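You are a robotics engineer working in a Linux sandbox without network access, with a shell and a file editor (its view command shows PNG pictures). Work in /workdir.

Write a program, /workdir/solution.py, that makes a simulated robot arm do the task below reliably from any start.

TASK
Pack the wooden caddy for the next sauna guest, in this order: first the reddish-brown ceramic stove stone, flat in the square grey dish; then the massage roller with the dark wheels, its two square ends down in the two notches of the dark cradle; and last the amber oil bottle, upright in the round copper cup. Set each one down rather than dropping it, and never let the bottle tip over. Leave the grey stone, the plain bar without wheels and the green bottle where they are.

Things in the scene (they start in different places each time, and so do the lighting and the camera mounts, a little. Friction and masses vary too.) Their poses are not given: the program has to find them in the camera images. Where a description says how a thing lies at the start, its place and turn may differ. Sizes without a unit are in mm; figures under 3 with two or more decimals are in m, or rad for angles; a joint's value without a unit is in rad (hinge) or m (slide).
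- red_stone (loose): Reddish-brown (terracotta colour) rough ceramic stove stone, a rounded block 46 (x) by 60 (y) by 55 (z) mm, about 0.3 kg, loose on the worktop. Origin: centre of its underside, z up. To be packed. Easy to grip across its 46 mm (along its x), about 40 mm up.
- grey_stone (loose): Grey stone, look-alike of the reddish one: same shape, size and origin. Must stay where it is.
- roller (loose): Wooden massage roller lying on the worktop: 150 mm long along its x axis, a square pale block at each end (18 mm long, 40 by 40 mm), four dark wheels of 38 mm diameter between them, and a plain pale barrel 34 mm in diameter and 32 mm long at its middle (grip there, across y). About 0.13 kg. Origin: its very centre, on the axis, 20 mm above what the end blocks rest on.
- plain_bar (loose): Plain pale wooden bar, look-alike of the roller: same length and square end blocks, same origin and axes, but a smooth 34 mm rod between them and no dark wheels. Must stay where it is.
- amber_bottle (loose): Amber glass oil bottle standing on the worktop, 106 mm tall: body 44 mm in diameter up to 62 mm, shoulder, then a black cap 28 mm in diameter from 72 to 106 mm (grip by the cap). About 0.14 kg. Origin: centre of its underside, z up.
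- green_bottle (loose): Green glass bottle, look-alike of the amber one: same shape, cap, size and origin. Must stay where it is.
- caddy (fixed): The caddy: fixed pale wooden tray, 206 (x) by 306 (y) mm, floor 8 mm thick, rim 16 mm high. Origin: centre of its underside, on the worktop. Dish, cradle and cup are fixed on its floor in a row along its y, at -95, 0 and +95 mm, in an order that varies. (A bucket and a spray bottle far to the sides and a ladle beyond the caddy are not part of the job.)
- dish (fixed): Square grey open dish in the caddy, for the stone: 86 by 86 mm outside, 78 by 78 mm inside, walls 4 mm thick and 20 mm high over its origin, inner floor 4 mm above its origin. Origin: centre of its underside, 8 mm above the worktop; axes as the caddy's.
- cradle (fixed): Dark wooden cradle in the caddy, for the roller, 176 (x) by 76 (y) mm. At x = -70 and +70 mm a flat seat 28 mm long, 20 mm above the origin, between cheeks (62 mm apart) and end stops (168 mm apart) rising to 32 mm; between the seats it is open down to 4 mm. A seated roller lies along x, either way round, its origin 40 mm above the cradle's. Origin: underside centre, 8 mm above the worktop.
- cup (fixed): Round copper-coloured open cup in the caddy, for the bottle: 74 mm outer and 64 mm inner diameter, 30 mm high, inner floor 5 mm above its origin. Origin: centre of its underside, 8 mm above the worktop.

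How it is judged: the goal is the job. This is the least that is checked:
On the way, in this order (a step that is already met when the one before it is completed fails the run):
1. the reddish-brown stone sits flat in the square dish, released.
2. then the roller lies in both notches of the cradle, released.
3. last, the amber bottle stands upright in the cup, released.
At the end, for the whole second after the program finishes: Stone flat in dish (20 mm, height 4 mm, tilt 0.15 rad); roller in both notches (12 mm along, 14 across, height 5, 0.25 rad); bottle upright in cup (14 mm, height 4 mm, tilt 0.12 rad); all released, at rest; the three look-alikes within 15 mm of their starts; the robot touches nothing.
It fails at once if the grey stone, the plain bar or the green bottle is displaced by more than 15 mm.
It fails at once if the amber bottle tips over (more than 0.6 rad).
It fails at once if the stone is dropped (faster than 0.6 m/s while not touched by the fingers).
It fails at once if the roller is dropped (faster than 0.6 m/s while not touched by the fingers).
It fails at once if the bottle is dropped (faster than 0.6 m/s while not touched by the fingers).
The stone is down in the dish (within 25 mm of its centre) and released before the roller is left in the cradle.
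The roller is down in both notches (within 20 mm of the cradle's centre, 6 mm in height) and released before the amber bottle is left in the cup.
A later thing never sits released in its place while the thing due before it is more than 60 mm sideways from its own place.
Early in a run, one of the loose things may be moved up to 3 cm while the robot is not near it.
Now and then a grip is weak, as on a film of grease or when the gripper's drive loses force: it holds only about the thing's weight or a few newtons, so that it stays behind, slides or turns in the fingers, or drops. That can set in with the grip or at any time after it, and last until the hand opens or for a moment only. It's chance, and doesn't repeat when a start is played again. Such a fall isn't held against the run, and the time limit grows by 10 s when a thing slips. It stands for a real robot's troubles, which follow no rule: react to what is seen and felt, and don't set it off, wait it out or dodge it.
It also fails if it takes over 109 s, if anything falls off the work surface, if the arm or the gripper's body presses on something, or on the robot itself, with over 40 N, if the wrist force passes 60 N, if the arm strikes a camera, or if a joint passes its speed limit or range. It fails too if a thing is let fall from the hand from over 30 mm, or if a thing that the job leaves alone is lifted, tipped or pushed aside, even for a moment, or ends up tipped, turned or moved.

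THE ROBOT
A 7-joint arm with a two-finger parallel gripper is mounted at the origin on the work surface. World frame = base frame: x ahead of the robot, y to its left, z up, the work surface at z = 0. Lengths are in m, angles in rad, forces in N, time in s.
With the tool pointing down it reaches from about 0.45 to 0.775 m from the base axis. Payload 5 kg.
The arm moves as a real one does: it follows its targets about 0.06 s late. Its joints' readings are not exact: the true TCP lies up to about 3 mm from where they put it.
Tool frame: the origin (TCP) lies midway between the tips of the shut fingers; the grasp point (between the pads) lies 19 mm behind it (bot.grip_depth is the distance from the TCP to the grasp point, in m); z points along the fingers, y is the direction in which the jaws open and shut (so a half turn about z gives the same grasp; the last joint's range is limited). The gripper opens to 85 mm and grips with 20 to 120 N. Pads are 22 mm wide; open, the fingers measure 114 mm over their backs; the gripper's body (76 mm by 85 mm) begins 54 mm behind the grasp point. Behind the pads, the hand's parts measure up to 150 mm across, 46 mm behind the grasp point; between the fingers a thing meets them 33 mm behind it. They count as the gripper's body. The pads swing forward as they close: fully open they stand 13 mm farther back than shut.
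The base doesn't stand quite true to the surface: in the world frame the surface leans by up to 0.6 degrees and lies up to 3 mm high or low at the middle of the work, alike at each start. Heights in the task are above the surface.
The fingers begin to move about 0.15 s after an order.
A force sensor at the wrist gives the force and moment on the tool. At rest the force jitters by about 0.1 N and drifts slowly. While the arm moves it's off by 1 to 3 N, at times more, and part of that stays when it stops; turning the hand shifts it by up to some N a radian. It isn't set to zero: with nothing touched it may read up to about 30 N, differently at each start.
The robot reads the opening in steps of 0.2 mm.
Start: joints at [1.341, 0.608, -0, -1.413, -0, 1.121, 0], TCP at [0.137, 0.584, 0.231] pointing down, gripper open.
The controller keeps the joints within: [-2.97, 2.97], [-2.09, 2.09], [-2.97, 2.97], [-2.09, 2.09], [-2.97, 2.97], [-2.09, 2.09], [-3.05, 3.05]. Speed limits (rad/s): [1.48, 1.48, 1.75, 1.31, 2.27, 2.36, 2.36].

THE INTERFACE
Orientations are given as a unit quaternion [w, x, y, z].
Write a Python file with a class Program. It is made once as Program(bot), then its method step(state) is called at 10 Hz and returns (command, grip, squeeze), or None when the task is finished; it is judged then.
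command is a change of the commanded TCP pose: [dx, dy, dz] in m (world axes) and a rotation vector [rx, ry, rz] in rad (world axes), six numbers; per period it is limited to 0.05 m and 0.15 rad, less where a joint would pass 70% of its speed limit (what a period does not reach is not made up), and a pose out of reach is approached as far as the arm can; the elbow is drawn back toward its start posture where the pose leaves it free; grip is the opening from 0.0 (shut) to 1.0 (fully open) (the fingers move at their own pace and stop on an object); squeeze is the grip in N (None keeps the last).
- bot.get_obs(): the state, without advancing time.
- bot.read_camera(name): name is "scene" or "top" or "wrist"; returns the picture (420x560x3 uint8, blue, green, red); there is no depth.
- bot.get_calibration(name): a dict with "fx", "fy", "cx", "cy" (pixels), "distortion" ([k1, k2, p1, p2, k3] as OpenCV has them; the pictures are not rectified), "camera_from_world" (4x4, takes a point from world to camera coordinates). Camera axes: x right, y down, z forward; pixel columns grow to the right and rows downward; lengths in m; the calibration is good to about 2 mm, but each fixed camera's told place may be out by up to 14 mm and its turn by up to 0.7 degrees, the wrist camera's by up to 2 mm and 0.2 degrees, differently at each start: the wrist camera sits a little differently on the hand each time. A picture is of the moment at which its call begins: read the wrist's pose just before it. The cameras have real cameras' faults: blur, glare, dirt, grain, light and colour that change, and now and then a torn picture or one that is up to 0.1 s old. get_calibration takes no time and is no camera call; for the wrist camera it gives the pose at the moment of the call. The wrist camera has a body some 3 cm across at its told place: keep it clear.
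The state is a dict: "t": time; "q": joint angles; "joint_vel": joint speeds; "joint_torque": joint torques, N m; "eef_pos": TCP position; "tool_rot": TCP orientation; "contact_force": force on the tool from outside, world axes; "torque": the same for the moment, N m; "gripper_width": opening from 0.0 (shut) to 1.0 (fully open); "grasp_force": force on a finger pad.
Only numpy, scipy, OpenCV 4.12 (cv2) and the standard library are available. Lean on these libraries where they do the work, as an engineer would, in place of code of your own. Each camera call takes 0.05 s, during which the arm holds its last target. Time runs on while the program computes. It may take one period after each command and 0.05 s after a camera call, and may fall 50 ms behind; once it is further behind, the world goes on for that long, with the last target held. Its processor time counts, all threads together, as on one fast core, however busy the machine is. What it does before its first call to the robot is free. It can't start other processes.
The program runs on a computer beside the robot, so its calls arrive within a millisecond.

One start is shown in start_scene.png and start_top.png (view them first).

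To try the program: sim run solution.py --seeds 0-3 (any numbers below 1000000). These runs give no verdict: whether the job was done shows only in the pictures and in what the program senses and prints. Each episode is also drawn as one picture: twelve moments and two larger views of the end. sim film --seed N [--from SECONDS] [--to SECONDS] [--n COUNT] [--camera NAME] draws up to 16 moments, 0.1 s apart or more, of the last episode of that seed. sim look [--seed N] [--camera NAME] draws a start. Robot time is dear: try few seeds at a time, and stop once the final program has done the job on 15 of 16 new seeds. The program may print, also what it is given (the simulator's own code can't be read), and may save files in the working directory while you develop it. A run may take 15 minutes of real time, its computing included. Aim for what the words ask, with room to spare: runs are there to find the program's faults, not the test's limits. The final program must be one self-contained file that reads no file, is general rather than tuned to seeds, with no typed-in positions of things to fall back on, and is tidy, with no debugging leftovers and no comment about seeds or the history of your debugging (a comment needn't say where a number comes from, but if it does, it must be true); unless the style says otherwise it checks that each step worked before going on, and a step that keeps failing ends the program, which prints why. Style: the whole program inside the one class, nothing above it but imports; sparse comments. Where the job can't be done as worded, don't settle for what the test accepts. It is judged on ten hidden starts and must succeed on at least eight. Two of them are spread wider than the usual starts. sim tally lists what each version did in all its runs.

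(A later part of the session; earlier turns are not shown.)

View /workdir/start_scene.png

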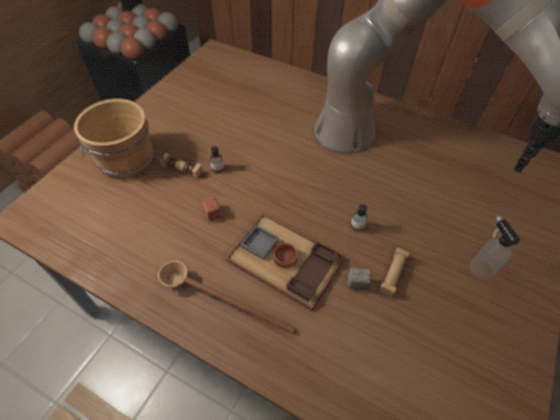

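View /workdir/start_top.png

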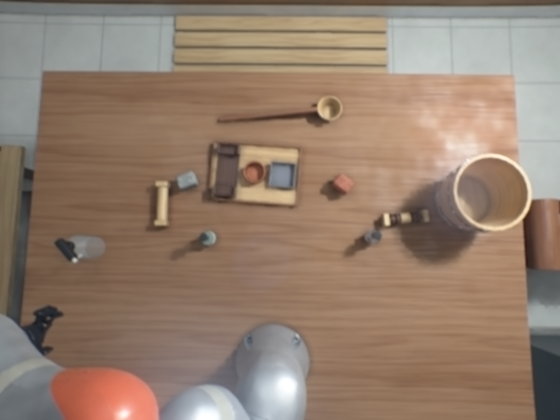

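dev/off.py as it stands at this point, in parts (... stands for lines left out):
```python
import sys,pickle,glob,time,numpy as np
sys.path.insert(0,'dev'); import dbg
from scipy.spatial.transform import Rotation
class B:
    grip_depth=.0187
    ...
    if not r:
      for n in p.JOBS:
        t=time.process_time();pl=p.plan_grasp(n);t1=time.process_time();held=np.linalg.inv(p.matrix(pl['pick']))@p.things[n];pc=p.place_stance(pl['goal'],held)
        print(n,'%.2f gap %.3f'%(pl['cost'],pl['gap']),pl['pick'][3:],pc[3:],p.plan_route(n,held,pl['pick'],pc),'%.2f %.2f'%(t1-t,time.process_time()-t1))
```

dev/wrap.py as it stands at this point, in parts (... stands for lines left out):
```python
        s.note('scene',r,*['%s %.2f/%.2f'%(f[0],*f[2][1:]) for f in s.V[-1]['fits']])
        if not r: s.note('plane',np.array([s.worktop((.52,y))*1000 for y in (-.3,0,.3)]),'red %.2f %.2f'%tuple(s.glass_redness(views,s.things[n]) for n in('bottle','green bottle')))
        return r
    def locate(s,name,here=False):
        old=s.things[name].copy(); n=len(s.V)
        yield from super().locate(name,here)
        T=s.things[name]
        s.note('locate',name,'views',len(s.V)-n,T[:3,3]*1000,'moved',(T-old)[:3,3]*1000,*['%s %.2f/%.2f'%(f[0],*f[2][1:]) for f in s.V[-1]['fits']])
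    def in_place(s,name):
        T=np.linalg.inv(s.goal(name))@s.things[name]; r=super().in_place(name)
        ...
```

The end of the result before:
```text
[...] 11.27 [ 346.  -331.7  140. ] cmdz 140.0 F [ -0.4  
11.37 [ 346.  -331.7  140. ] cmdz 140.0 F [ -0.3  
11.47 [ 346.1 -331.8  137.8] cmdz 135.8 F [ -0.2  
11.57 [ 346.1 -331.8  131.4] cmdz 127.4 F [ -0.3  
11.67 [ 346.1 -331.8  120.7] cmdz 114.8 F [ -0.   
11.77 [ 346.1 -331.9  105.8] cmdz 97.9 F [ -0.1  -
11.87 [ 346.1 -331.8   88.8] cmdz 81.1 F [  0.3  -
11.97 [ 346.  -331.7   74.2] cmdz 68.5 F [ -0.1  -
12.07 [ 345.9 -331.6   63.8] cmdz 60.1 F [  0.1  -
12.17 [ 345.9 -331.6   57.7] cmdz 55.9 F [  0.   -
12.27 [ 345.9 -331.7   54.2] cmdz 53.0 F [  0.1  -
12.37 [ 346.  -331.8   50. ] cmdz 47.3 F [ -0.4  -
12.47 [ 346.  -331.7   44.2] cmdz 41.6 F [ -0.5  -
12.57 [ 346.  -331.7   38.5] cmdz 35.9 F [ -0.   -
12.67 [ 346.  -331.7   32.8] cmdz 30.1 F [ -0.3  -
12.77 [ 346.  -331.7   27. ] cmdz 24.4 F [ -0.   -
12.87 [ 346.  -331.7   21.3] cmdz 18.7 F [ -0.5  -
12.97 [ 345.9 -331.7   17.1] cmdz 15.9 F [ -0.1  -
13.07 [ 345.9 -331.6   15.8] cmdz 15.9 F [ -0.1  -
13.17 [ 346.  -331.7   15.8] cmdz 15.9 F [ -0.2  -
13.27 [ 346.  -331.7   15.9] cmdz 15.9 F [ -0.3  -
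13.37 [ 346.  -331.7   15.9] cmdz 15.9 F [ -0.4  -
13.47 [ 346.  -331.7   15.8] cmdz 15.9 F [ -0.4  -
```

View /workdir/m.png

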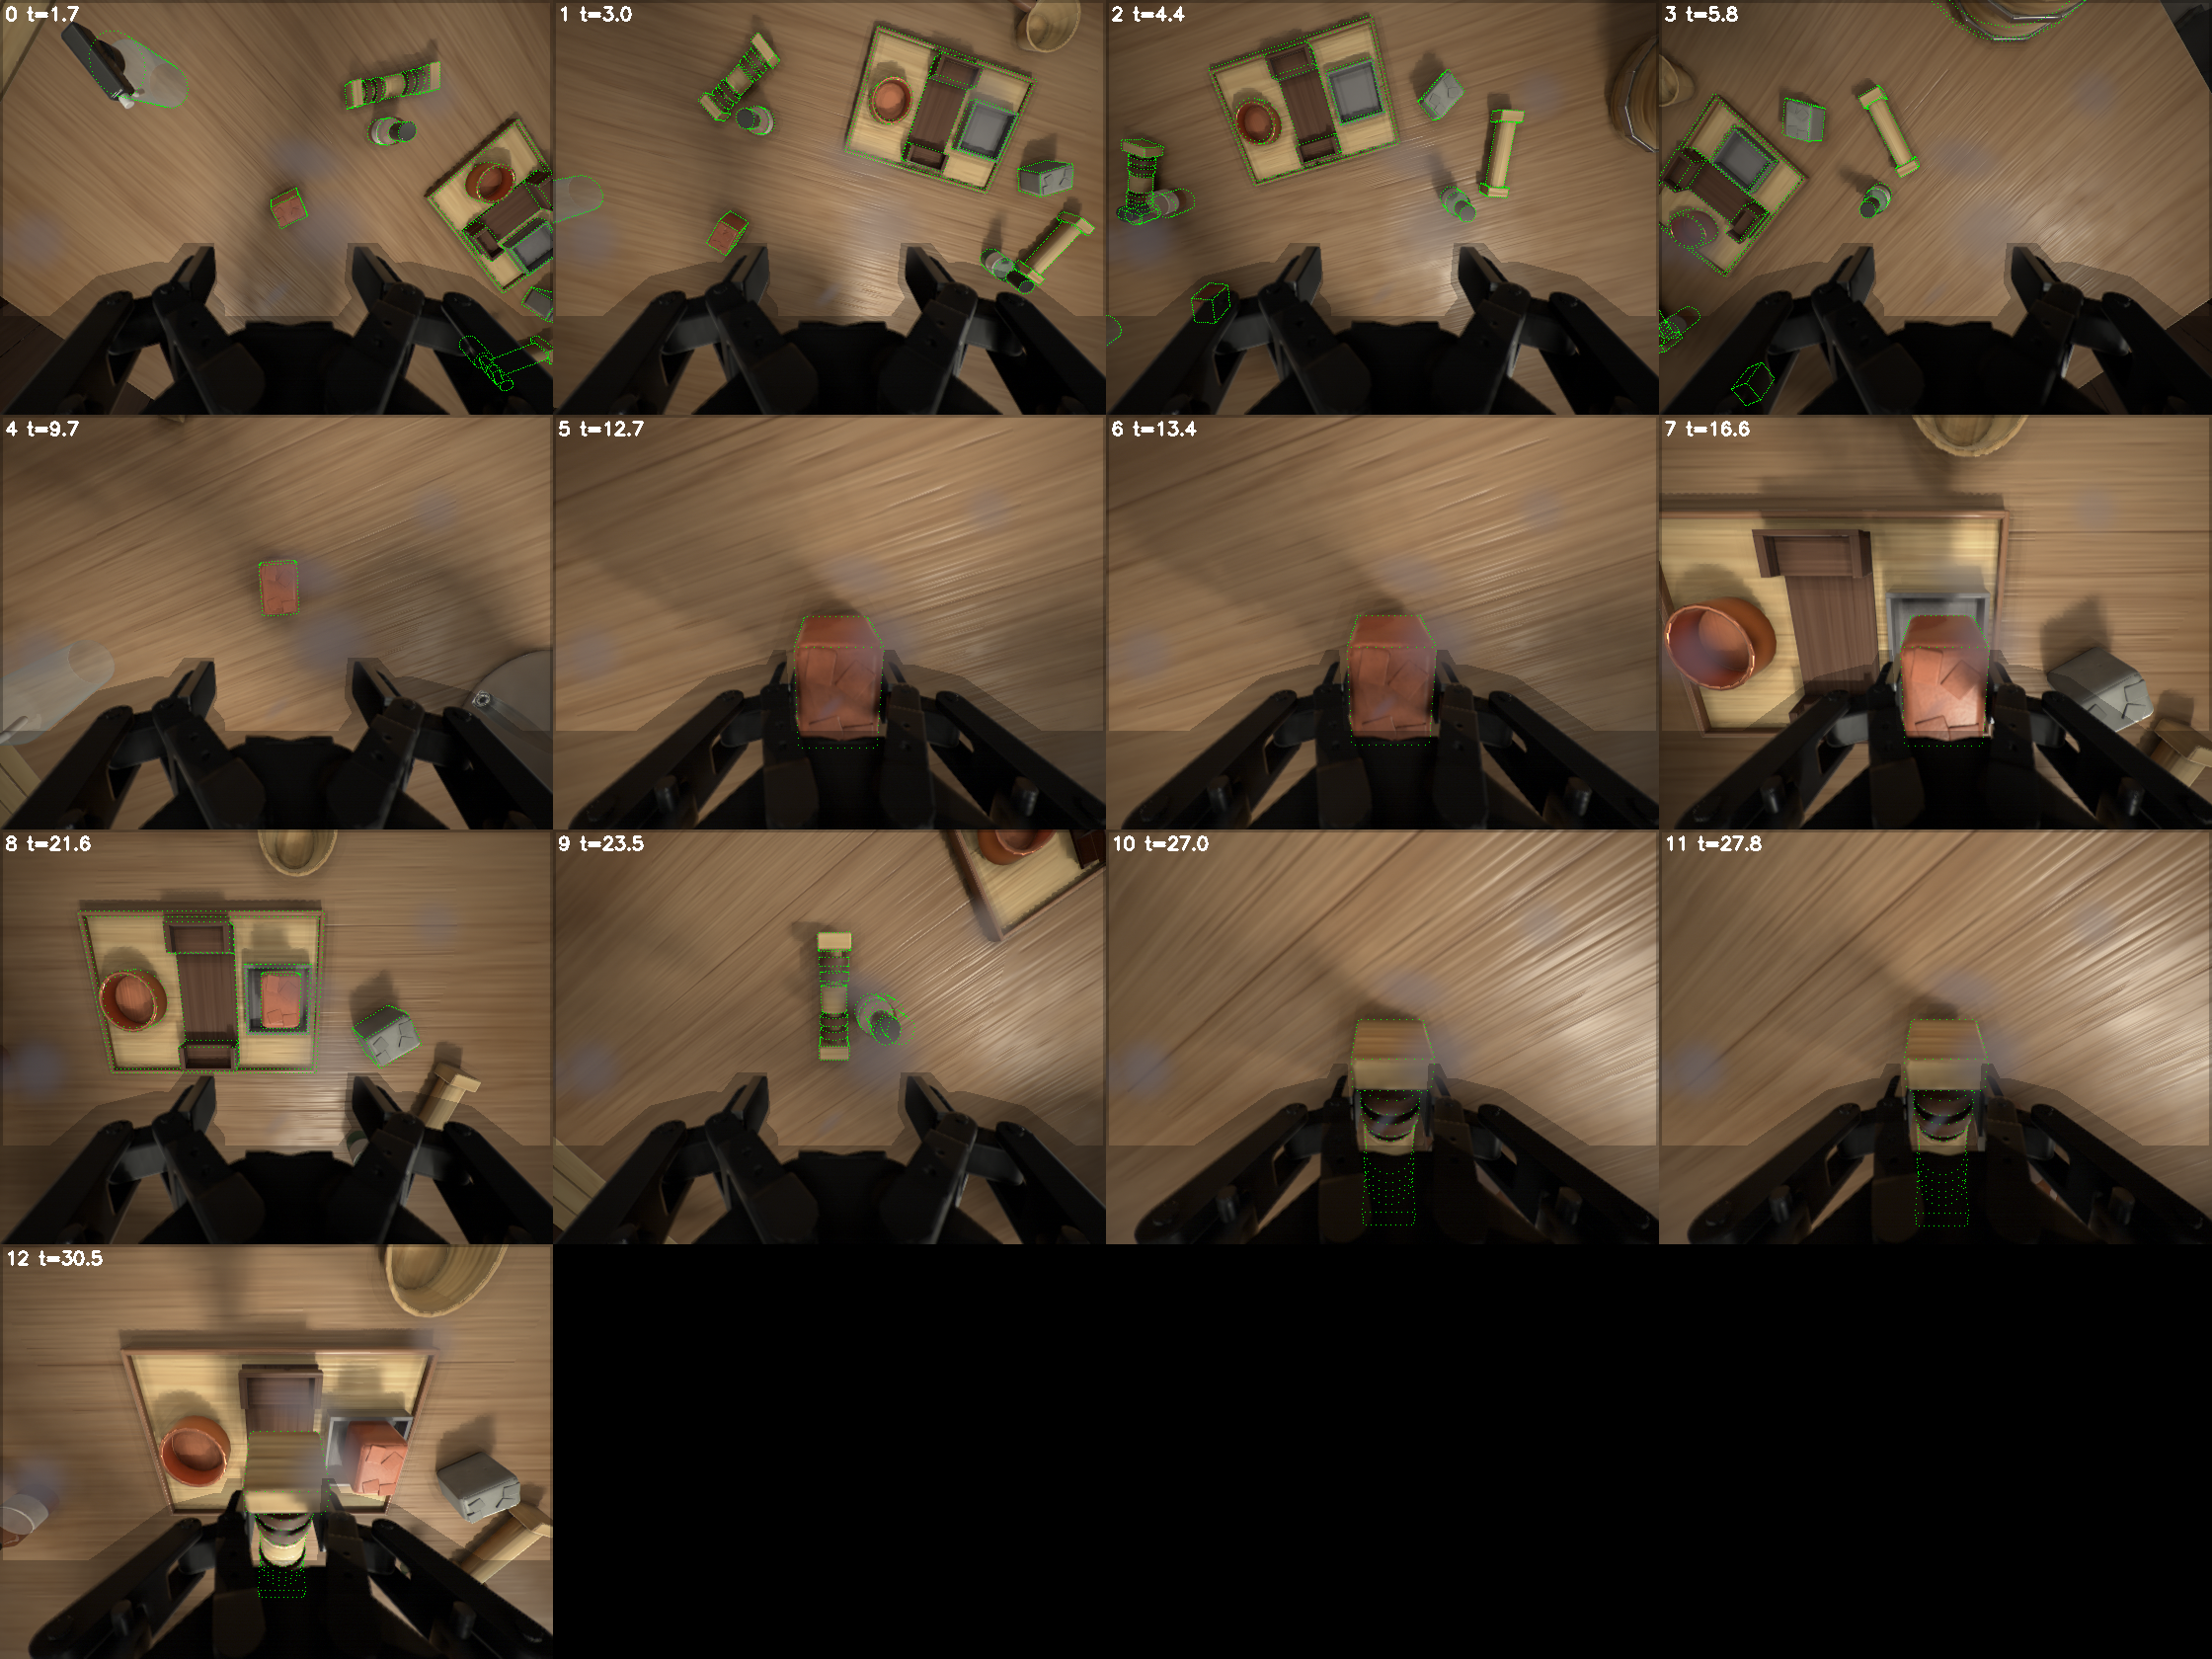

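```bash
cd /workdir; cat > /tmp/a.py <<'E'
import sys,glob,cv2,numpy as np
sys.path.insert(0,'dev');import ld,off,dbg
p=dbg.Base(off.B());O=[]
for f in sorted(glob.glob('data/r*.pkl')):
    D=ld.load(f[6:-4]);print([(n,(r[0][:2,3]*1e3).round().tolist(),round(r[1],2)) for n,_,r,_ in D['V'][0]['fits'] if n in('bucket','spray bottle')])
    O.append(cv2.resize(D['V'][0]['args'][0][:200,:280],None,fx=2,fy=2))
cv2.imwrite('z.png',np.vstack([np.hstack(O[:3]),np.hstack(O[3:6])]))
E
python3 /tmp/a.py
```

View /workdir/z.png

```text
[('bucket', [490.0, -657.0], np.float64(0.56)), ('spray bottle', [427.0, 603.0], np.float64(0.27))]
[('bucket', [533.0, -637.0], np.float64(0.34)), ('spray bottle', [346.0, 631.0], np.float64(0.73))]
[('bucket', [424.0, -618.0], np.float64(0.87)), ('spray bottle', [365.0, 629.0], np.float64(0.57))]
[('bucket', [454.0, -609.0], np.float64(0.83)), ('spray bottle', [323.0, 690.0], np.float64(0.35))]
[('bucket', [453.0, -647.0], np.float64(0.76)), ('spray bottle', [380.0, 589.0], np.float64(0.24))]
[('bucket', [494.0, -668.0], np.float64(0.44)), ('spray bottle', [422.0, 611.0], np.float64(0.27))]
```

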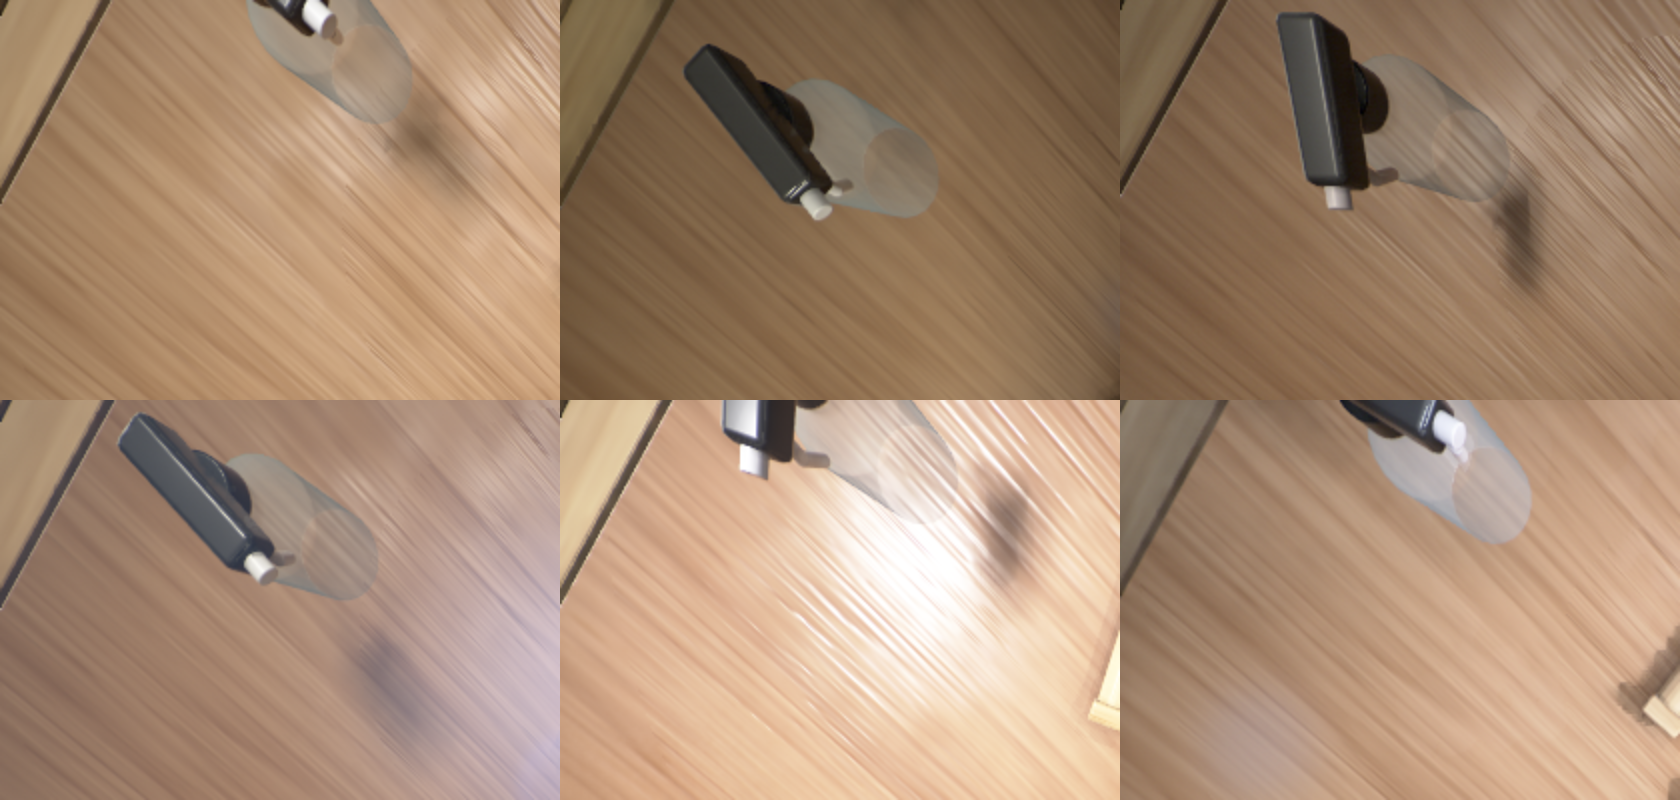

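```bash
cd /workdir; cp dev/task.py dev/task_old.py; cat > /tmp/e.py <<'E'
exec(open('/workdir/dev/ed.py').read())
v.rep("'spray bottle': self.build([(disc(70), 0, 150, 2, 'grey')])}","'spray head': self.build([(rect(80, 22), 205, 230, 2, 'dark')])}")
v.between("    def search(","    def corners(","""    def search(self, views, name, rest, centre, span, taken=(), rise=0., cell=.003):
        \"\"\"Find a thing that lies as `rest`, away from the things named in `taken`.\"\"\"
        turns = self.turns(name, rest)
        guesses = self.propose(views, self.models[name], rest, centre, span, turns, 4, cell, taken)
        slack = [.01, .01, rise, 0, 0, .2 * (len(turns) > 1)]
        return self.best_fit(views, self.models[name], guesses, slack)

    @staticmethod
    def turns(name, rest):
        if name == 'bucket' or 'bottle' in name:
            return [0] if rest[2, 2] > .9 else np.arange(36) * np.pi / 18
        steps = 16 if 'stone' in name else 45 if name == 'tray' else 24
        return np.arange(steps) * np.pi / steps

""")
v.rep("""        for corners in taken:
            hull = cv2.convexHull(np.int32((corners[:, 1::-1] - origin[::-1]) / cell))
""","""        for name in taken:
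            corners = self.apply(self.things[name], self.models[name]['edges'][:, :3])
            hull = cv2.convexHull(np.int32((corners[:, 1::-1] - origin[::-1]) / cell))
""")
v.t=v.t[:v.t.index("\n    def corners(")]; v.save()
h.rep("        self.things = {}\n","        self.things, self.confirmed = {}, set()\n")

t.between("    def run(self):","    def read_scene(","""    def run(self):
        yield from self.survey()
        for name in self.JOBS:
            yield from self.pack(name)
        for name in self.JOBS:
            if not self.in_place(name):
                raise self.Failed(f'the {name} is no longer in its place')
        print('Stone, roller and amber bottle are packed.')

    def survey(self):
        yield from self.move(self.stance + [0, 0, .07, 0, 0], settle=False)
        sweeps = ([(.56, .9, .25), (.54, .7, 0), (.54, .25, 0),
                   (.54, -.25, 0), (.54, -.7, 0), (.56, -.85, .25)],
                  [(.5, -.9, 0), (.62, -.5, 0), (.5, 0, 0), (.62, .5, 0), (.5, .9, 0)],
                  [(.62, .7, 0), (.5, .4, 0), (.62, 0, 0), (.5, -.4, 0), (.62, -.7, 0)])
        views = []
        for sweep in sweeps:
            views = views[:1] + views[-1:]
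            for radius, bearing, pitch in sweep:
                yield from self.move([radius * np.cos(bearing), radius * np.sin(bearing), .34,
                                      bearing, pitch])
                views.append(self.photograph())
            missing = self.read_scene(views)
            if not missing:
                return
        raise self.Failed(f'could not find the {missing}')

""")
t.rep("self.search(views, 'tray', 0, centre, span, cell=.006, count=5)","self.search(views, 'tray', np.eye(4), centre, span, rise=.004, cell=.006)")
t.rep("""            T, edges, tone = self.search(views, name, self.rest_height[name], centre, span,
                                         list(self.things))
            if edges < .3 or""","""            T, edges, tone = self.search(views, name, self.pose((0, 0, self.rest_height[name])),
                                         centre, span, list(self.things), rise=.004)
            if edges < .33 or""")
t.between("        for name in ('bucket', 'spray bottle'):","    def glass_redness(","""        for name in ('bucket', 'spray head'):
            fits = [self.search(views, name, np.eye(4), (.5, side * .68), (.3, .17), cell=.005)
                    for side in (-1, 1)]
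            T, edges, _ = max(fits, key=lambda fit: fit[1] * (.6 + fit[2]))
            if edges > .45:
                self.things[name] = T
        return None

""")
t.between("    def pack(","    def goal(","""    def pack(self, name):
        yield from self.locate(name, self.plan_grasp(name)['pick'][3])
        for _ in range(5):
            trouble = yield from self.transfer(name)
            if trouble:
                print(f'{self.state["t"]:.1f} s: the {name} {trouble}')
            yield from self.withdraw()
            yield from self.locate(name, self.stance[3], disturbed=bool(trouble))
            if not trouble and not self.in_place(name):
                yield from self.locate(name, self.stance[3], disturbed=True)
            if self.in_place(name):
                return
        raise self.Failed(f'the {name} would not go into its place')

    # ---------------------------------------------------------------- looking

    def look_at(self, xy, yaw, height=LOOK_HEIGHT):
        \"\"\"Photograph xy from above, the hand drawn back a little so that it hides less.\"\"\"
        xy = xy - .03 * np.array([np.cos(yaw), np.sin(yaw)])
        if 'spray head' in self.things:
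            away = xy - self.things['spray head'][:2, 3]
            xy = xy + away * max(0, .17 / np.linalg.norm(away) - 1)
        radius = np.linalg.norm(xy)
        xy = xy * np.clip(radius, .46, .75 if height < .22 else .7) / radius
        turn = np.clip(self.wrap(yaw - np.arctan2(xy[1], xy[0])), -2.7, 2.7)
        yield from self.move([*xy, height, np.arctan2(xy[1], xy[0]) + turn, 0])
        return self.photograph()

    def locate(self, name, yaw, disturbed=False):
        \"\"\"Look closely at a thing and at what stands near it.\"\"\"
        xy = self.things[name][:2, 3]
        others = [other for other in self.things if other not in (name, 'caddy')]
        seat = self.SEAT[name] if self.near_goal(name, self.things[name]) else 0
        rest = self.pose((0, 0, self.worktop(xy) + seat + self.rest_height[name]))
        views = [(yield from self.look_at(xy, yaw))]
        T, edges, tone = self.search(views, name, rest, xy, (.045, .045), others)
        if disturbed or edges < .4 or tone < .15:
            T = yield from self.find_fallen(name, views, others)
        self.things[name], self.confirmed = T, {name}
        self.review(views)
        if not self.in_place(name):
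            for other in sorted(set(self.rest_height) - self.confirmed):
                if np.linalg.norm(self.things[other][:2, 3] - T[:2, 3]) < .16:
                    self.review([(yield from self.look_at(self.things[other][:2, 3], yaw))])

    def review(self, views):
        \"\"\"Bring up to date the other things that show in these pictures.\"\"\"
        for name in sorted(set(self.rest_height) - self.confirmed):
            old = self.things[name]
            if not self.shows(views, name, .6):
                continue
            T, edges, tone = self.best_fit(views, self.models[name], [old],
                                           [.003, .003, 0, 0, 0, .05 * ('bottle' not in name)])
            if edges < .5:
                T, edges, tone = self.search(views, name, self.pose((0, 0, old[2, 3])), old[:2, 3],
                                             (.04, .04), set(self.rest_height) - {name})
            if edges > .45 and tone > .15:
                self.things[name] = T
                self.confirmed.add(name)
        caddy = self.things['caddy']
        if self.shows(views, 'caddy', .7) and np.hypot(*(caddy[:2, 3] - self.stance[:2])) < .15:
            T, edges, _ = self.best_fit(views, self.models['caddy'], [caddy],
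                                        [.004, .004, 0, 0, 0, .02])
            if edges > .45:
                self.things['caddy'] = T

    def shows(self, views, name, share):
        points = self.apply(self.things[name], self.models[name]['edges'][::4, :3])
        return max(self.sample(view['free'], self.project(view, points)).mean()
                   for view in views) > share

    def find_fallen(self, name, views, others):
        \"\"\"Find a thing that may lean or lie, from several viewpoints and ever farther around.\"\"\"
        xy, yaw = self.things[name][:2, 3], self.stance[3]
        across = np.array([-np.sin(yaw), np.cos(yaw)])
        for shifts, height, reach in (((.08,), .2, .07), ((-.1,), .26, .15), ((-.2, .2), .33, .3)):
            for shift in shifts:
                views.append((yield from self.look_at(xy + shift * across, yaw, height)))
            T, edges, tone = self.fit_fallen(views, name, xy, reach, others)
            if edges > .42 and tone > .15:
                break
        else:
            raise self.Failed(f'lost sight of the {name}')
        if np.linalg.norm(T[:2, 3] - xy) > .05:
            xy = T[:2, 3]
            views[:] = [(yield from self.look_at(xy + .07 * across, yaw))]
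            views.append((yield from self.look_at(xy, yaw)))
            T = self.fit_fallen(views, name, xy, .02, others)[0]
        return T

    def fit_fallen(self, views, name, xy, reach, others):
        model, floor, half = self.models[name], self.worktop(xy), np.pi / 2
        rests = [self.pose((0, 0, self.rest_height[name]))]
        if name == 'stone':
            rests += [self.pose((0, 0, .03), (half, 0, 0)), self.pose((0, 0, .023), (0, half, 0))]
        if name == 'bottle':
            rests += [self.pose((0, 0, .022), (0, half, 0))]
        local = self.apply(np.linalg.inv(self.things['caddy']), np.r_[xy, 0])
        by_caddy = np.all(abs(local[:2]) < np.array([.103, .153]) + reach)
        guesses = []
        for rest, level in itertools.product(rests, (0, .015, .03) if by_caddy else (0,)):
            guesses += self.propose(views, model, self.pose((0, 0, floor + level)) @ rest, xy,
                                    (reach, reach), self.turns(name, rest), 2, .003, others)
        tilts = [(0, 0, 0)] + by_caddy * [(.35, 0, 0), (-.35, 0, 0), (0, .35, 0), (0, -.35, 0)]
        guesses.sort(key=lambda T: -self.merit(*self.judge(views, model, T)))
        guesses = [self.pose(T[:3, 3], tilt) @ self.pose(-T[:3, 3]) @ T
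                   for T in guesses[:4] for tilt in tilts]
        slack = [.01, .01, .01, .2, .2, .2]
        T = self.best_fit(views, model, guesses, slack)[0]
        for _ in range(2):
            T, edges, tone = self.best_fit(views, model, [T], slack)

        # A thing that is nearly level, and fits nearly as well so, is taken to be level.
        if name == 'roller':
            T = self.pose(T[:3, 3], (0, 0, self.heading(T))) @ self.pose(
                (0, 0, 0), (0, -np.arcsin(T[2, 0]), 0))
        level = self.pose(T[:3, 3], (0, 0, self.heading(T)))
        for seat in (0, self.SEAT[name]):
            level[2, 3] = self.worktop(T[:2, 3]) + seat + self.rest_height[name]
            if abs(T[2, 2]) > .97 and abs(level[2, 3] - T[2, 3]) < .006:
                fit = self.best_fit(views, model, [level],
                                    [.005, .005, 0, 0, 0, .1 * (name != 'bottle')])
                if fit[1] > .9 * edges:
                    return fit
        return T, edges, tone

""")
t.between("    def in_place(","        if name == 'stone':\n            return abs","""    def in_place(self, name):
        T = np.linalg.inv(self.goal(name)) @ self.things[name]
        if T[2, 2] < .995 or abs(T[2, 3]) > .005:
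            return False
""")
t.between("    def transfer(","    def see_held(","""    # ---------------------------------------------------------------- handling

    def transfer(self, name):
        \"\"\"Pick a thing up and set it in its place; returns what went wrong, if anything.\"\"\"
        plan = self.plan_grasp(name)
        if plan['gap'] < -.003 or plan['strain'] > 25:
            raise self.Failed(f'no way to take hold of the {name} where it lies')
        pick = plan['pick']
        self.opening = plan['opening']
        if abs(pick[3] - self.stance[3]) > .6:
            yield from self.move([*self.stance[:3], pick[3], 0], settle=False)
        yield from self.move([*pick[:2], max(.14, pick[2] + .05), *pick[3:]])
        yield from self.await_fingers()
        base = self.state['contact_force']

        def bumped():
            return np.linalg.norm(self.state['contact_force'] - base) > 7
        if ((yield from self.move(pick + [0, 0, .05, 0, 0], .2, bumped, settle=False))
                or (yield from self.move(pick, .06, bumped))):
            yield from self.move(self.stance + [0, 0, .015, 0, 0], settle=False)
            return 'could not be reached'
        self.opening = 0
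        yield from self.await_fingers()
        held = np.linalg.inv(self.tool()) @ plan['thing']
        held[1, 3] = 0
        grip = dict(name=name, width=self.width(), held=held, seen=held)
        if abs(grip['width'] - plan['width']) > .006:
            trouble = 'was not gripped as planned'
        elif self.state['grasp_force'] < .6 * self.SQUEEZE:
            trouble = 'was gripped weakly'
        else:
            grip['seen'] = self.see_held(grip, fresh=True)
            trouble = yield from self.carry(grip, plan['goal'])
            self.things[name] = self.tool() @ grip['held']
        self.opening = min(max(grip['width'], plan['width']) + .016, self.FULL_OPENING)
        yield from self.await_fingers()
        return trouble

    def watch(self, grip):
        \"\"\"A test for any change in the grip, or a knock, from now on.\"\"\"
        pinch, force = self.state['grasp_force'], self.state['contact_force']
        return lambda: (abs(self.state['grasp_force'] - pinch) > 2.5 or self.lost(grip)
                        or np.linalg.norm(self.state['contact_force'] - force) > 16)

    def lost(self, grip):
        return self.width() < grip['width'] - .007

    def slipping(self, grip):
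        \"\"\"Whether the grip has gone weak or the thing has moved in it.\"\"\"
        return self.check_held(grip) or self.state['grasp_force'] < .6 * self.SQUEEZE

    def carry(self, grip, goal):
        name, pick = grip['name'], self.stance
        support = self.underside(grip, pick)
        yield from self.move(pick + [0, 0, .01, 0, 0], .05, self.lost_or_weak(grip))
        yield from self.wait(1)
        if self.lost(grip):
            return 'stayed behind'
        if self.slipping(grip):
            yield from self.set_down(grip, support, 0, .001)
            return 'slipped and was put back'
        for _ in range(6):
            route = self.plan_route(grip, self.aim(grip, goal))
            alarm = yield from self.follow(route, .25, self.watch(grip))
            yield from self.wait(2)
            if self.lost(grip):
                return 'fell from the hand'
            slipping = self.slipping(grip)
            if slipping and self.clear_below(grip):
                yield from self.set_down(grip, self.worktop(self.stance), 0, .001)
                return 'slipped and was put down'
            if alarm or (slipping and abs(self.aim(grip, goal) - self.stance)[[0, 1, 4]].max() > .003):
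                continue
            seat = goal[2, 3] - self.rest_height[name]
            yield from self.set_down(grip, seat, self.RIM[name] - self.SEAT[name], .006)
            if self.lost(grip):
                return 'fell from the hand'
            if self.underside(grip, self.stance) > seat + .005:
                self.check_held(grip)
            if self.underside(grip, self.stance) < seat + .007:
                return 'slipped as it was set down' if grip.get('moved') else None
            yield from self.move(self.stance + [0, 0, .03, 0, 0], .1)
            goal = self.recentre(name, goal)
        raise self.Failed(f'the {name} could not be set down in its place')

    def lost_or_weak(self, grip):
        return lambda: self.lost(grip) or self.state['grasp_force'] < .6 * self.SQUEEZE

    def recentre(self, name, goal):
        \"\"\"The goal again, from a fresh look at the caddy past the held thing.\"\"\"
        old = self.things['caddy']
        guesses = [self.pose((x, y, 0)) @ old for x in (0, -.008, .008) for y in (0, -.008, .008)]
        self.things['caddy'] = self.best_fit([self.photograph()], self.models['caddy'], guesses,
                                             [.005, .005, 0, 0, 0, .02])[0]
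        return self.things['caddy'] @ np.linalg.inv(old) @ goal

    def held_points(self, grip, stance):
        points = self.models[grip['name']]['edges'][:, :3]
        return self.apply(self.matrix(stance) @ grip['held'], points)

    def underside(self, grip, stance):
        return self.held_points(grip, stance)[:, 2].min()

    def clear_below(self, grip):
        tree = cKDTree(self.held_points(grip, self.stance)[:, :2])
        return tree.query(self.skyline(grip['name'])[:, :2])[0].min() > .015

""")
t.between("    def see_held(","    def withdraw(","""    def see_held(self, grip, fresh=False):
        \"\"\"The held thing's pose in the tool frame: it can only slide down and turn on the pads.\"\"\"
        tool, views, model = self.tool(), [self.photograph()], self.models[grip['name']]
        frame = self.pose(tool[:3, 3] - self.bot.grip_depth * tool[:3, 2], (0, 0, self.stance[3]))
        T, slack = tool @ grip['seen'], [.0005, .0005, .003, 0, .05, 0]
        if fresh:
            T = self.refine(views, model, T, [.002, .002, .001, 0, .02, 0], frame)
        T = self.refine(views, model, T, slack, frame)
        score = self.edge_score(views, model, T)
        if fresh:
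            grip['score'] = score
        elif score < grip['score'] - .05:
            local = np.linalg.inv(frame) @ tool @ grip['seen']
            moved = [frame @ self.pose((0, 0, -slide), (0, turn, 0)) @ local
                     for slide in np.arange(0, .03, .0035) for turn in np.arange(-7, 8) * .1]
            moved.sort(key=lambda guess: -self.edge_score(views, model, guess))
            fits = [self.refine(views, model, guess, slack, frame) for guess in moved[:4]]
            scores = [self.edge_score(views, model, fit) for fit in fits]
            if max(scores) > score + .06:
                T = fits[np.argmax(scores)]
        return np.linalg.inv(tool) @ T

    def check_held(self, grip):
        \"\"\"Whether the thing has slid or turned in the fingers since it was last seen.\"\"\"
        seen = self.see_held(grip)
        change = seen @ np.linalg.inv(grip['seen'])
        pads = np.array([0, 0, -self.bot.grip_depth])
        moved = (np.linalg.norm(self.apply(change, pads) - pads) > .004
                 or Rotation.from_matrix(change[:3, :3]).magnitude() > .08)
        if moved:
            grip.update(seen=seen, held=change @ grip['held'], moved=True)
        return moved

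    def set_down(self, grip, level, depth, overshoot):
        \"\"\"Lower until the thing is felt to stand. The arm is stiff, so the last steps are tiny.\"\"\"
        left = self.underside(grip, self.stance) - level
        if left > depth + .015:
            yield from self.move(self.stance - [0, 0, left - depth - .01, 0, 0], .1)
        base, doubt = self.state['contact_force'][2], .007 if grip.get('moved') else .0035
        while not self.lost(grip):
            left = self.underside(grip, self.stance) - level
            if self.state['contact_force'][2] - base > 3:
                yield self.command([*self.stance[:2], self.state['eef_pos'][2], *self.stance[3:]])
                return
            if left < -overshoot or self.stance[2] < self.worktop(self.stance) + .004:
                return
            step = np.clip((left - doubt) / 2, .0004, .0025)
            if self.state['grasp_force'] < .5 * self.SQUEEZE:
                step = .002
            yield self.command(self.stance - [0, 0, step, 0, 0])

""")
t.between("    def withdraw(","    def hand_gap(","""    def withdraw(self):
        up = self.stance.copy()
        up[2] = max(up[2], self.LOOK_HEIGHT)
        if up[2] - self.stance[2] > .06:
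            yield from self.move(self.stance + [0, 0, .045, 0, 0], .1, settle=False)
        self.opening = self.FULL_OPENING if up[2] - self.stance[2] < .03 else self.opening
        yield from self.move(up - [0, 0, .04 * (up[2] - self.stance[2] > .04), 0, 0], settle=False)
        self.opening = self.FULL_OPENING

    # ---------------------------------------------------------------- planning

    def skyline(self, name, doubt=0.):
        \"\"\"Points on the upper faces of everything but the thing named. Loose things that were
        not seen just now are widened by `doubt`.\"\"\"
        clouds = []
        for other, T in self.things.items():
            if other == name:
                continue
            model = self.models[other]
            parts = [self.outline(model, T, T[:3, 3] + [0, 0, 50])[0]]
            if other == 'spray head':
                parts += [np.c_[self.disc(.08), np.full(24, .16)],
                          np.c_[self.disc(.12), np.full(24, .24)]]
            elif other != 'bucket':
                parts.append(self.surface(model, T, .01)[0])
            if 'bottle' in other:
                parts.append(np.c_[self.disc(.044), np.full(24, .025)])
            cloud = self.apply(T, np.vstack(parts))
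            if doubt and other in self.rest_height and other not in self.confirmed:
                shifts = np.c_[self.disc(2 * doubt), np.zeros(24)][::3]
                cloud = (cloud[::2] + shifts[:, None]).reshape(-1, 3)
            clouds.append(cloud)
        return np.vstack(clouds)

""")
t.between("    def grips(","    def crowding(","""    def grips(self, name):
        \"\"\"Ways to take hold: (cost, the thing's pose once gripped, point on it, yaw, width).\"\"\"
        T, ways = self.things[name], []
        if name == 'bottle' and T[2, 2] > .99:
            return [(0, T, (0, 0, .054), a, .028) for a in np.arange(12) * np.pi / 6]
        if name == 'bottle':
            T = self.pose(T[:3, 3], (0, 0, self.heading(T, 2))) @ self.pose(
                (0, 0, 0), (0, np.arccos(T[2, 2]), 0))
            ways = [(0, 1, (0, 0, .054), .028), (3, 1, (0, 0, .005), .044)]
        elif name == 'roller':
            ways = [(cost, 1, (x, 0, z), width) for cost, at, z, width in
                    ((0, 0, 0, .034), (4, .0355, 0, .038), (7, .066, .01, .04)) for x in {at, -at}]
        else:
            for x in (0, -.01, .01):
                ways += [(60 * abs(x), 0, (0, x, .0125), .046),
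                         (60 * abs(x) + 1.5, 1, (x, 0, .0125), .06)]
        grips = []
        for cost, axis, point, width in ways:
            jaws = T[:3, axis]
            if abs(jaws[2]) < .6:
                roll = Rotation.align_vectors(jaws * [1, 1, 0], jaws)[0].as_rotvec()
                gripped = self.pose(T[:3, 3], roll) @ self.pose(-T[:3, 3]) @ T
                grips += [(cost + 15 * abs(jaws[2]), gripped, point,
                           self.heading(T, axis) + side * np.pi / 2, width) for side in (-1, 1)]
        return grips

    def plan_grasp(self, name):
        skyline, goal = self.skyline(name), self.goal(name)
        turns = {'stone': 4, 'roller': 2, 'bottle': 12}[name]
        goals = [goal @ self.pose((0, 0, 0), (0, 0, 2 * np.pi * k / turns)) for k in range(turns)]
        corners = np.vstack(self.models[name]['corners'])
        options = []
        for (cost, T, point, yaw, width), pitch in itertools.product(
                self.grips(name), (0, -.25, .25, -.5, .5, -.75, .75)):
            point = self.apply(T, np.array(point))
            pick = np.array([*point, self.near_bearing(yaw, point), pitch])
            axis = self.matrix(pick)[:3, 2]
            headroom = point[2] - self.worktop(point) - .006 - .011 * abs(np.sin(pitch))
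            depth = min(self.bot.grip_depth + self.retraction(width), headroom / np.cos(pitch))
            if name == 'roller':
                depth = min(depth, .015)
            else:
                depth = min(depth, .047 + ((self.apply(T, corners) - point) @ axis).min())
            pick[:3] += depth * axis
            # The camera is best kept away from the tall things at the sides.
            cost += (6 * abs(pitch) + self.strain(pick) + 2 * max(0, np.sin(pick[3]) * pick[1] - .1)
                     + .3 * abs(pick[3] - self.stance[3]))
            options.append((cost, pick, T, width))
        hands, best = {}, dict(cost=np.inf, gap=-1, pick=self.stance)
        for cost, pick, T, width in sorted(options, key=lambda option: option[0]):
            askew = Rotation.from_matrix(T[:3, :3] @ self.things[name][:3, :3].T).magnitude()
            for spare, extra in ((.024, 0), (.014, 1.5)):
                if cost + extra >= best['cost']:
                    continue
                opening = min(width + spare + .04 * askew * (name == 'stone'), self.FULL_OPENING)
                if opening not in hands:
                    hands[opening] = self.hand_model(opening)
                gap = self.hand_gap(hands[opening], pick, skyline)
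                subtotal = cost + extra + 600 * max(0, .014 - gap) + 2000 * max(0, .004 - gap)
                held = np.linalg.inv(self.matrix(pick)) @ T
                for goal in goals if subtotal < best['cost'] else ():
                    place = self.stance_of(goal @ np.linalg.inv(held))
                    total = (subtotal + self.strain(place) + .4 * abs(place[3] - pick[3])
                             + 3 * abs(place[4]))
                    if total < best['cost']:
                        total += self.crowding(hands[opening], place, skyline)
                    if total < best['cost']:
                        best = dict(cost=total, pick=pick, thing=T, goal=goal, width=width, gap=gap,
                                    opening=opening, strain=self.strain(pick) + self.strain(place))
        return best

""")
t.between("    def crowding(","    # ---------------------------------------------------------------- the arm","""    def crowding(self, hand, stance, skyline):
        \"\"\"A cost for too little room at a place; the caddy's low parts may come closer.\"\"\"
        return (300 * max(0, .003 - self.hand_gap(hand, stance, skyline))
                + 600 * max(0, .012 - self.hand_gap(hand, stance, skyline[skyline[:, 2] > .05])))

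    def aim(self, grip, goal):
        \"\"\"The stance that puts the held thing at its goal, as level as the arm can hold it.\"\"\"
        ideal = self.stance_of(goal @ np.linalg.inv(grip['held']))
        hand, skyline = self.hand_model(grip['width'] + .016), self.skyline(grip['name'])
        options = []
        for pitch in np.linspace(ideal[4], self.stance[4] * (abs(self.stance[4]) < .3), 6):
            stance = np.r_[ideal[:4], pitch]
            stance[:2] += goal[:2, 3] - (self.matrix(stance) @ grip['held'])[:2, 3]
            stance[2] += goal[2, 3] - self.rest_height[grip['name']] - self.underside(grip, stance)
            cost = max(self.strain(stance), self.strain(stance + [0, 0, .05, 0, 0]))
            options.append((cost + self.crowding(hand, stance, skyline)
                            + 60 * abs(pitch - ideal[4]), tuple(stance)))
        return np.array(min(options)[1])

    def plan_route(self, grip, end):
        \"\"\"Stances to just above `end`, as low as is clear, so that a fall does little harm.\"\"\"
        name = grip['name']
        skyline = self.skyline(name, doubt=.03)
        far = max(skyline[abs(skyline[:, 1]) < .35, 0].max(),
                  self.held_points(grip, self.stance)[:, 0].max())
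        hand = np.r_[np.c_[self.rect(.024, grip['width'] + .03), np.zeros(4)],
                     np.c_[self.disc(.14) * [.55, 1], np.full(24, -.055)],
                     np.c_[self.rect(.04, .04, (.073, 0)), np.full(4, -.12)]]
        body = self.apply(grip['held'], self.models[name]['edges'][::5, :3])
        room = .018 + .5 * abs(grip['held'][0, 3]) * (name == 'roller')
        best = (np.inf, None)
        for bulge in (0, .04, -.04, .08, -.08, .12, -.12):
            path = self.path(self.stance, end, bulge, 31)
            run = np.r_[0, np.cumsum(np.hypot(*np.diff(path[:, :2], axis=0).T))]
            if bulge and (run[-1] < .1 + 2 * abs(bulge) or max(map(self.strain, path)) > 8):
                continue
            feet = np.array([self.underside(grip, stance) - stance[2] for stance in path])
            need = np.array([self.worktop(stance) + .01 for stance in path])
            for k, stance in enumerate(path):
                near = skyline[np.hypot(*(skyline[:, :2] - stance[:2]).T) < .16]
                for points in (body, hand):
                    points = self.apply(self.matrix(stance), points) - [0, 0, stance[2] + feet[k]]
                    distance = cdist(near[:, :2], points[:, :2])
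                    rise = np.where(distance < .018, near[:, 2:] - points[:, 2], -1)
                    need[k] = max(need[k], rise.max(initial=-1) + room)
                # The ladle is somewhere beyond everything else.
                if self.apply(self.matrix(stance), body)[:, 0].max() > far + .005:
                    need[k] = max(need[k], .08)
            need[-1] = max(need[-1], self.worktop(end) + self.RIM[name] + room)
            apart = np.maximum(abs(run - run[:, None]) - run[-1] / 30, 0)
            height = (need - .7 * apart).max(1)
            height = np.convolve(np.pad(height, 1, 'edge'), np.ones(3) / 3, 'valid')
            path[:, 2] = height - feet
            cost = run[-1] * (.04 + height.mean()) + .01 * sum(map(self.strain, path)) / len(path)
            if cost < best[0]:
                best = (cost, path)
        path = best[1]
        path[:, 2] = np.maximum(path[:, 2], self.stance[2] - .7 * np.hypot(
            *(path[:, :2] - self.stance[:2]).T))
        return np.r_[np.linspace(self.stance, path[0], 4)[:-1], path]

""")
t.rep("abs(spin) - 2.6]","abs(spin) + abs(stance[4]) - 2.6,\n                abs(stance[4]) - 1]")
t.between("    def move(","    def await_fingers(","""    def follow(self, path, speed, stop=None):
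        \"\"\"Run along a path within the joints' speeds; returns True if `stop` cut it short.\"\"\"
        joints = abs(np.diff([self.posture(stance) for stance in path], axis=0))
        steps = np.diff(path, axis=0)
        spans = np.c_[joints / [.9, .85, .75, 1.2, 1.35], abs(steps[:, 3:]) / [1.3, .6],
                      np.linalg.norm(steps[:, :3], axis=1) / speed].max(1)
        clock = np.r_[0, np.cumsum(spans + 1e-6)]
        ramp = 1 + int(min(3, np.sqrt(25 * clock[-1]), 20 * speed))
        pace = np.convolve(np.ones(int(clock[-1] * 10) + 1), np.ones(ramp))
        for t in np.cumsum(pace) / pace.sum() * clock[-1]:
            yield self.command([np.interp(t, clock, column) for column in path.T])
            if stop and stop():
                return True
        return False

    def move(self, target, speed=.42, stop=None, settle=True):
        \"\"\"Go to a stance; returns True if `stop` cut the move short.\"\"\"
        target = np.array(target, float)
        for _ in range(3):
            stopped = yield from self.follow(self.path(self.stance, target, 0, 21), speed, stop)
            if stopped or not settle:
                return stopped
            yield from self.wait(2)
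            error = self.stance_of(self.tool()) - target
            error[3] = self.wrap(error[3])
            if np.linalg.norm(error * [1, 1, 1, .1, .1]) < .002:
                return False
            self.stance = target + error
        raise self.Failed('the arm cannot reach its target')

""")
v.rep("""        k = np.argmax([edges * (.6 + tone) for edges, tone in marks])
        return (fits[k], *marks[k])
""","""        k = np.argmax([self.merit(*mark) for mark in marks])
        return (fits[k], *marks[k])

    @staticmethod
    def merit(edges, tone):
        return edges * (.6 + tone)
""")
t.rep("key=lambda fit: fit[1] * (.6 + fit[2])","key=lambda fit: self.merit(*fit[1:])")
t.rep("""        self.opening = self.FULL_OPENING if up[2] - self.stance[2] < .03 else self.opening
        yield from self.move(up - [0, 0, .04 * (up[2] - self.stance[2] > .04), 0, 0], settle=False)
""","""        yield from self.move(up, settle=False)
""")
h.rep("from scipy.spatial.transform","from scipy.spatial.distance import cdist\nfrom scipy.spatial.transform")
w.rep("def locate(s,name,here=False):","def locate(s,name,*a,**k):"); w.rep("super().locate(name,here)","super().locate(name,*a,**k)")
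w.rep("'moved',(T-old)[:3,3]*1000,*['%s %.2f/%.2f'%(f[0],*f[2][1:]) for f in s.V[-1]['fits']])","'up %.2f'%T[2,2],'moved',(T-old)[:3,3]*1000,*['%s %.2f/%.2f'%(f[0][:6],*f[2][1:]) for f in s.V[-1]['fits']])\n        if s.near_goal(name,T): G=np.linalg.inv(s.goal(name))@T; s.note('  PLACED' if s.in_place(name) else '  NOT placed',G[:3,3]*1e3,'%.2f'%s.wrap(s.heading(G),np.pi/2))")
w.between("    def in_place(","    def transfer(","")
w.rep("(s.tool()@H,grip['score'],0)); return H","(s.tool()@H,grip['score'],0)); c=H@np.linalg.inv(grip['seen']); s.ch=(np.linalg.norm(s.apply(c,np.array([0,0,-.0187]))+[0,0,.0187])*1e3,Rotation.from_matrix(c[:3,:3]).magnitude()); return H")
w.rep("%(r[0]*1e3,r[1],grip","%(*s.ch,grip")
w.t=w.t[:w.t.index("    def set_down(")]+"""    def set_down(s,grip,level,*a,**k):
        r=yield from super().set_down(grip,level,*a,**k); s.note('  down %.1f'%(1e3*(s.underside(grip,s.stance)-level))); return r
    def plan_route(s,grip,end):
        t=time.process_time(); r=super().plan_route(grip,end); s.note('  route',np.array([s.underside(grip,q)*1e3 for q in r[3::3]]).astype(int),'%.2fs'%(time.process_time()-t)); return r
""";w.save()
E
python3 /tmp/e.py; sh dev/build.sh; sed -i "s/held=np.linalg.inv.*$/held=np.linalg.inv(p.matrix(pl['pick']))@p.things[n];g=dict(name=n,held=held,width=pl['width']);p.stance=pl['pick']+[0,0,.01,0,0];p.confirmed=set(p.things);pc=p.aim(g,pl['goal']);p.plan_route(g,pc);p.things[n]=pl['goal']/; s/p.plan_route(n,held,pl\['pick'\],pc),//" dev/off.py; OMP_NUM_THREADS=1 python3 dev/off.py
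```

```text
id 220129113
0.0 scene None tray 0.87/0.00 caddy 0.85/0.54 bottle 0.82/0.99 bottle 0.80/0.98 stone 0.76/0.92 roller 0.67/0.77 grey stone 0.73/0.98 bar 0.68/0.77 bucket 0.56/0.00 bucket 0.16/0.00 spray head 0.37/0.85 spray head 0.51/0.07
0.0 plane [-1.1 -0.3  0.5] red -0.12 -0.22
T 2.13226364 {'caddy': [452.0, -22.0], 'bottle': [439.0, 250.0], 'green bottle': [600.0, 271.0], 'stone': [346.0, -333.0], 'roller': [567.0, -335.0], 'grey stone': [635.0, -226.0], 'bar': [460.0, 376.0], 'bucket': [453.0, -613.0]}
0.0   route [ 9  8  8 16 32 36 38 42 44 44 45] 0.08s
stone 1.06 gap 1.000 [1.8 0. ] [1.5 0. ] 0.03 0.11
0.0   route [71 67 57 44 56 56 56 56 56 56 57] 0.19s
roller 1.03 gap 0.054 [1.1 0. ] [-0.1  0. ] 0.03 0.22
0.0   route [10 10 10 20 33 45 54 54 54 54 55] 0.10s
bottle 0.30 gap 0.089 [0.5 0. ] [0.4 0. ] 0.03 0.12
id 220131933
0.0 scene None tray 0.81/0.00 caddy 0.81/0.89 bottle 0.81/0.94 bottle 0.79/0.82 stone 0.59/0.77 roller 0.62/0.75 grey stone 0.67/0.98 bar 0.64/0.70 bucket 0.25/0.00 bucket 0.28/0.00 spray head 0.28/0.19 spray head 0.50/-0.01
0.0 plane [-2.2 -1.6 -1. ] red -0.09 -0.35
T 1.9947930270000005 {'caddy': [557.0, 93.0], 'bottle': [532.0, 313.0], 'green bottle': [561.0, -275.0], 'stone': [502.0, -143.0], 'roller': [439.0, -315.0], 'grey stone': [392.0, 211.0], 'bar': [514.0, 396.0], 'spray head': [426.0, 526.0]}
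0.0   route [14 28 33 37 39 53 53 53 53 53 52] 0.09s
stone 0.62 gap 0.058 [1.4 0. ] [1.5 0. ] 0.03 0.10
0.0   route [ 7  7  7  7  7  8 23 45 55 55 56] 0.09s
roller 0.80 gap 0.021 [0.7 0. ] [-0.1  0. ] 0.02 0.10
0.0   route [14 34 43 43 39 39 43 51 53 53 54] 0.22s
bottle 0.26 gap 0.049 [0.5 0. ] [0.4 0. ] 0.02 0.23
id 220134583
0.0 scene None tray 0.80/0.00 caddy 0.81/0.83 bottle 0.84/0.99 bottle 0.70/0.83 stone 0.57/0.88 roller 0.53/0.78 grey stone 0.60/0.99 bar 0.63/0.51 bucket 0.25/0.00 bucket 0.13/0.00 spray head 0.28/0.14 spray head 0.52/0.51
0.0 plane [-1.4 -0.6  0.2] red -0.05 -0.29
T 1.9667404509999997 {'caddy': [653.0, 64.0], 'bottle': [385.0, -244.0], 'green bottle': [494.0, 352.0], 'stone': [485.0, -256.0], 'roller': [604.0, 327.0], 'grey stone': [372.0, 224.0], 'bar': [467.0, -350.0], 'spray head': [390.0, 550.0]}
0.0   route [ 8  8  8  8  8 11 36 58 55 56 48] 0.12s
stone 0.84 gap 0.020 [-0.5  0. ] [0.1 0. ] 0.03 0.14
0.0   route [27 45 69 81 83 84 84 81 62 58 58] 0.23s
roller 1.52 gap 0.025 [1.2 0. ] [0.1 0. ] 0.03 0.25
0.0   route [ 9  8  8  8  8 13 39 71 85 84 59] 0.19s
bottle 0.51 gap 1.000 [0. 0.] [0.1 0. ] 0.04 0.21
id 220137373
0.0 scene None tray 0.84/0.00 caddy 0.82/0.86 bottle 0.80/0.95 bottle 0.78/0.95 stone 0.68/0.87 roller 0.59/0.86 grey stone 0.76/0.98 bar 0.66/0.73 bucket 0.41/0.00 bucket 0.19/0.00 spray head 0.35/0.60 spray head 0.52/-0.03
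0.0 plane [-2.4 -1.   0.4] red -0.12 -0.29
T 2.1380054790000003 {'caddy': [653.0, 57.0], 'bottle': [567.0, 331.0], 'green bottle': [384.0, 243.0], 'stone': [447.0, -240.0], 'roller': [598.0, -352.0], 'grey stone': [653.0, -206.0], 'bar': [535.0, 426.0]}
0.0   route [ 8  8  8  8  8 23 29 38 41 41 43] 0.10s
stone 0.69 gap 1.000 [0.6 0. ] [0. 0.] 0.03 0.12
0.0   route [52 70 70 70 70 79 82 82 82 80 71] 0.20s
roller 0.79 gap 0.073 [1. 0.] [0. 0.] 0.02 0.22
0.0   route [11 10 10 10 20 33 46 51 51 51 55] 0.11s
bottle 0.33 gap 1.000 [0.5 0. ] [0.5 0. ] 0.03 0.13
id 220140173
0.0 scene None tray 0.76/0.00 caddy 0.81/0.96 bottle 0.82/0.97 bottle 0.70/0.94 stone 0.71/0.75 roller 0.53/0.80 grey stone 0.71/0.98 bar 0.61/0.76 bucket 0.48/0.00 bucket 0.18/0.00 spray head 0.33/0.46 spray head 0.40/0.81
0.0 plane [-2.5 -2.5 -2.5] red -0.12 -0.28
T 2.0873847580000007 {'caddy': [625.0, 48.0], 'bottle': [472.0, 191.0], 'green bottle': [565.0, -246.0], 'stone': [531.0, 310.0], 'roller': [490.0, 427.0], 'grey stone': [417.0, -305.0], 'bar': [548.0, -408.0], 'bucket': [448.0, -622.0]}
0.0   route [ 9  7  9 26 28 42 52 52 52 48 43] 0.15s
stone 1.19 gap 0.021 [-0.7  0. ] [-0.  0.] 0.04 0.17
0.0   route [ 8  7  7  7  7  7 23 45 52 52 55] 0.18s
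roller 0.58 gap 1.000 [-0.6  0. ] [-0.  0.] 0.03 0.20
0.0   route [ 7  7  7  7 13 27 28 30 46 50 52] 0.29s
bottle 0.28 gap 0.062 [0. 0.] [-0.  0.] 0.03 0.31
id 220143153
0.0 scene None tray 0.63/0.00 caddy 0.65/0.89 bottle 0.66/0.97 bottle 0.58/0.82 stone 0.39/0.82 roller 0.37/0.70 grey stone 0.48/0.98 bar 0.55/0.83 bucket 0.19/0.00 bucket 0.09/0.00 spray head 0.33/0.07 spray head 0.38/0.02
0.0 plane [-1.6 -0.2  1.3] red -0.11 -0.29
T 1.3719427580000012 {'caddy': [581.0, -52.0], 'bottle': [471.0, 271.0], 'green bottle': [611.0, -278.0], 'stone': [592.0, 162.0], 'roller': [388.0, -349.0], 'grey stone': [410.0, -238.0], 'bar': [477.0, 382.0]}
0.0   route [27 41 51 51 51 51 51 51 51 51 48] 0.06s
stone 0.76 gap 0.032 [1.3 0. ] [1.6 0. ] 0.02 0.08
0.0   route [50 64 69 70 70 70 70 70 65 53 56] 0.12s
roller 1.54 gap 0.025 [-1.  0.] [-0.  0.] 0.02 0.14
0.0   route [11 11 10 10 10 15 33 49 51 51 55] 0.06s
bottle 0.42 gap 1.000 [-0.  0.] [-0.  0.] 0.02 0.07
```

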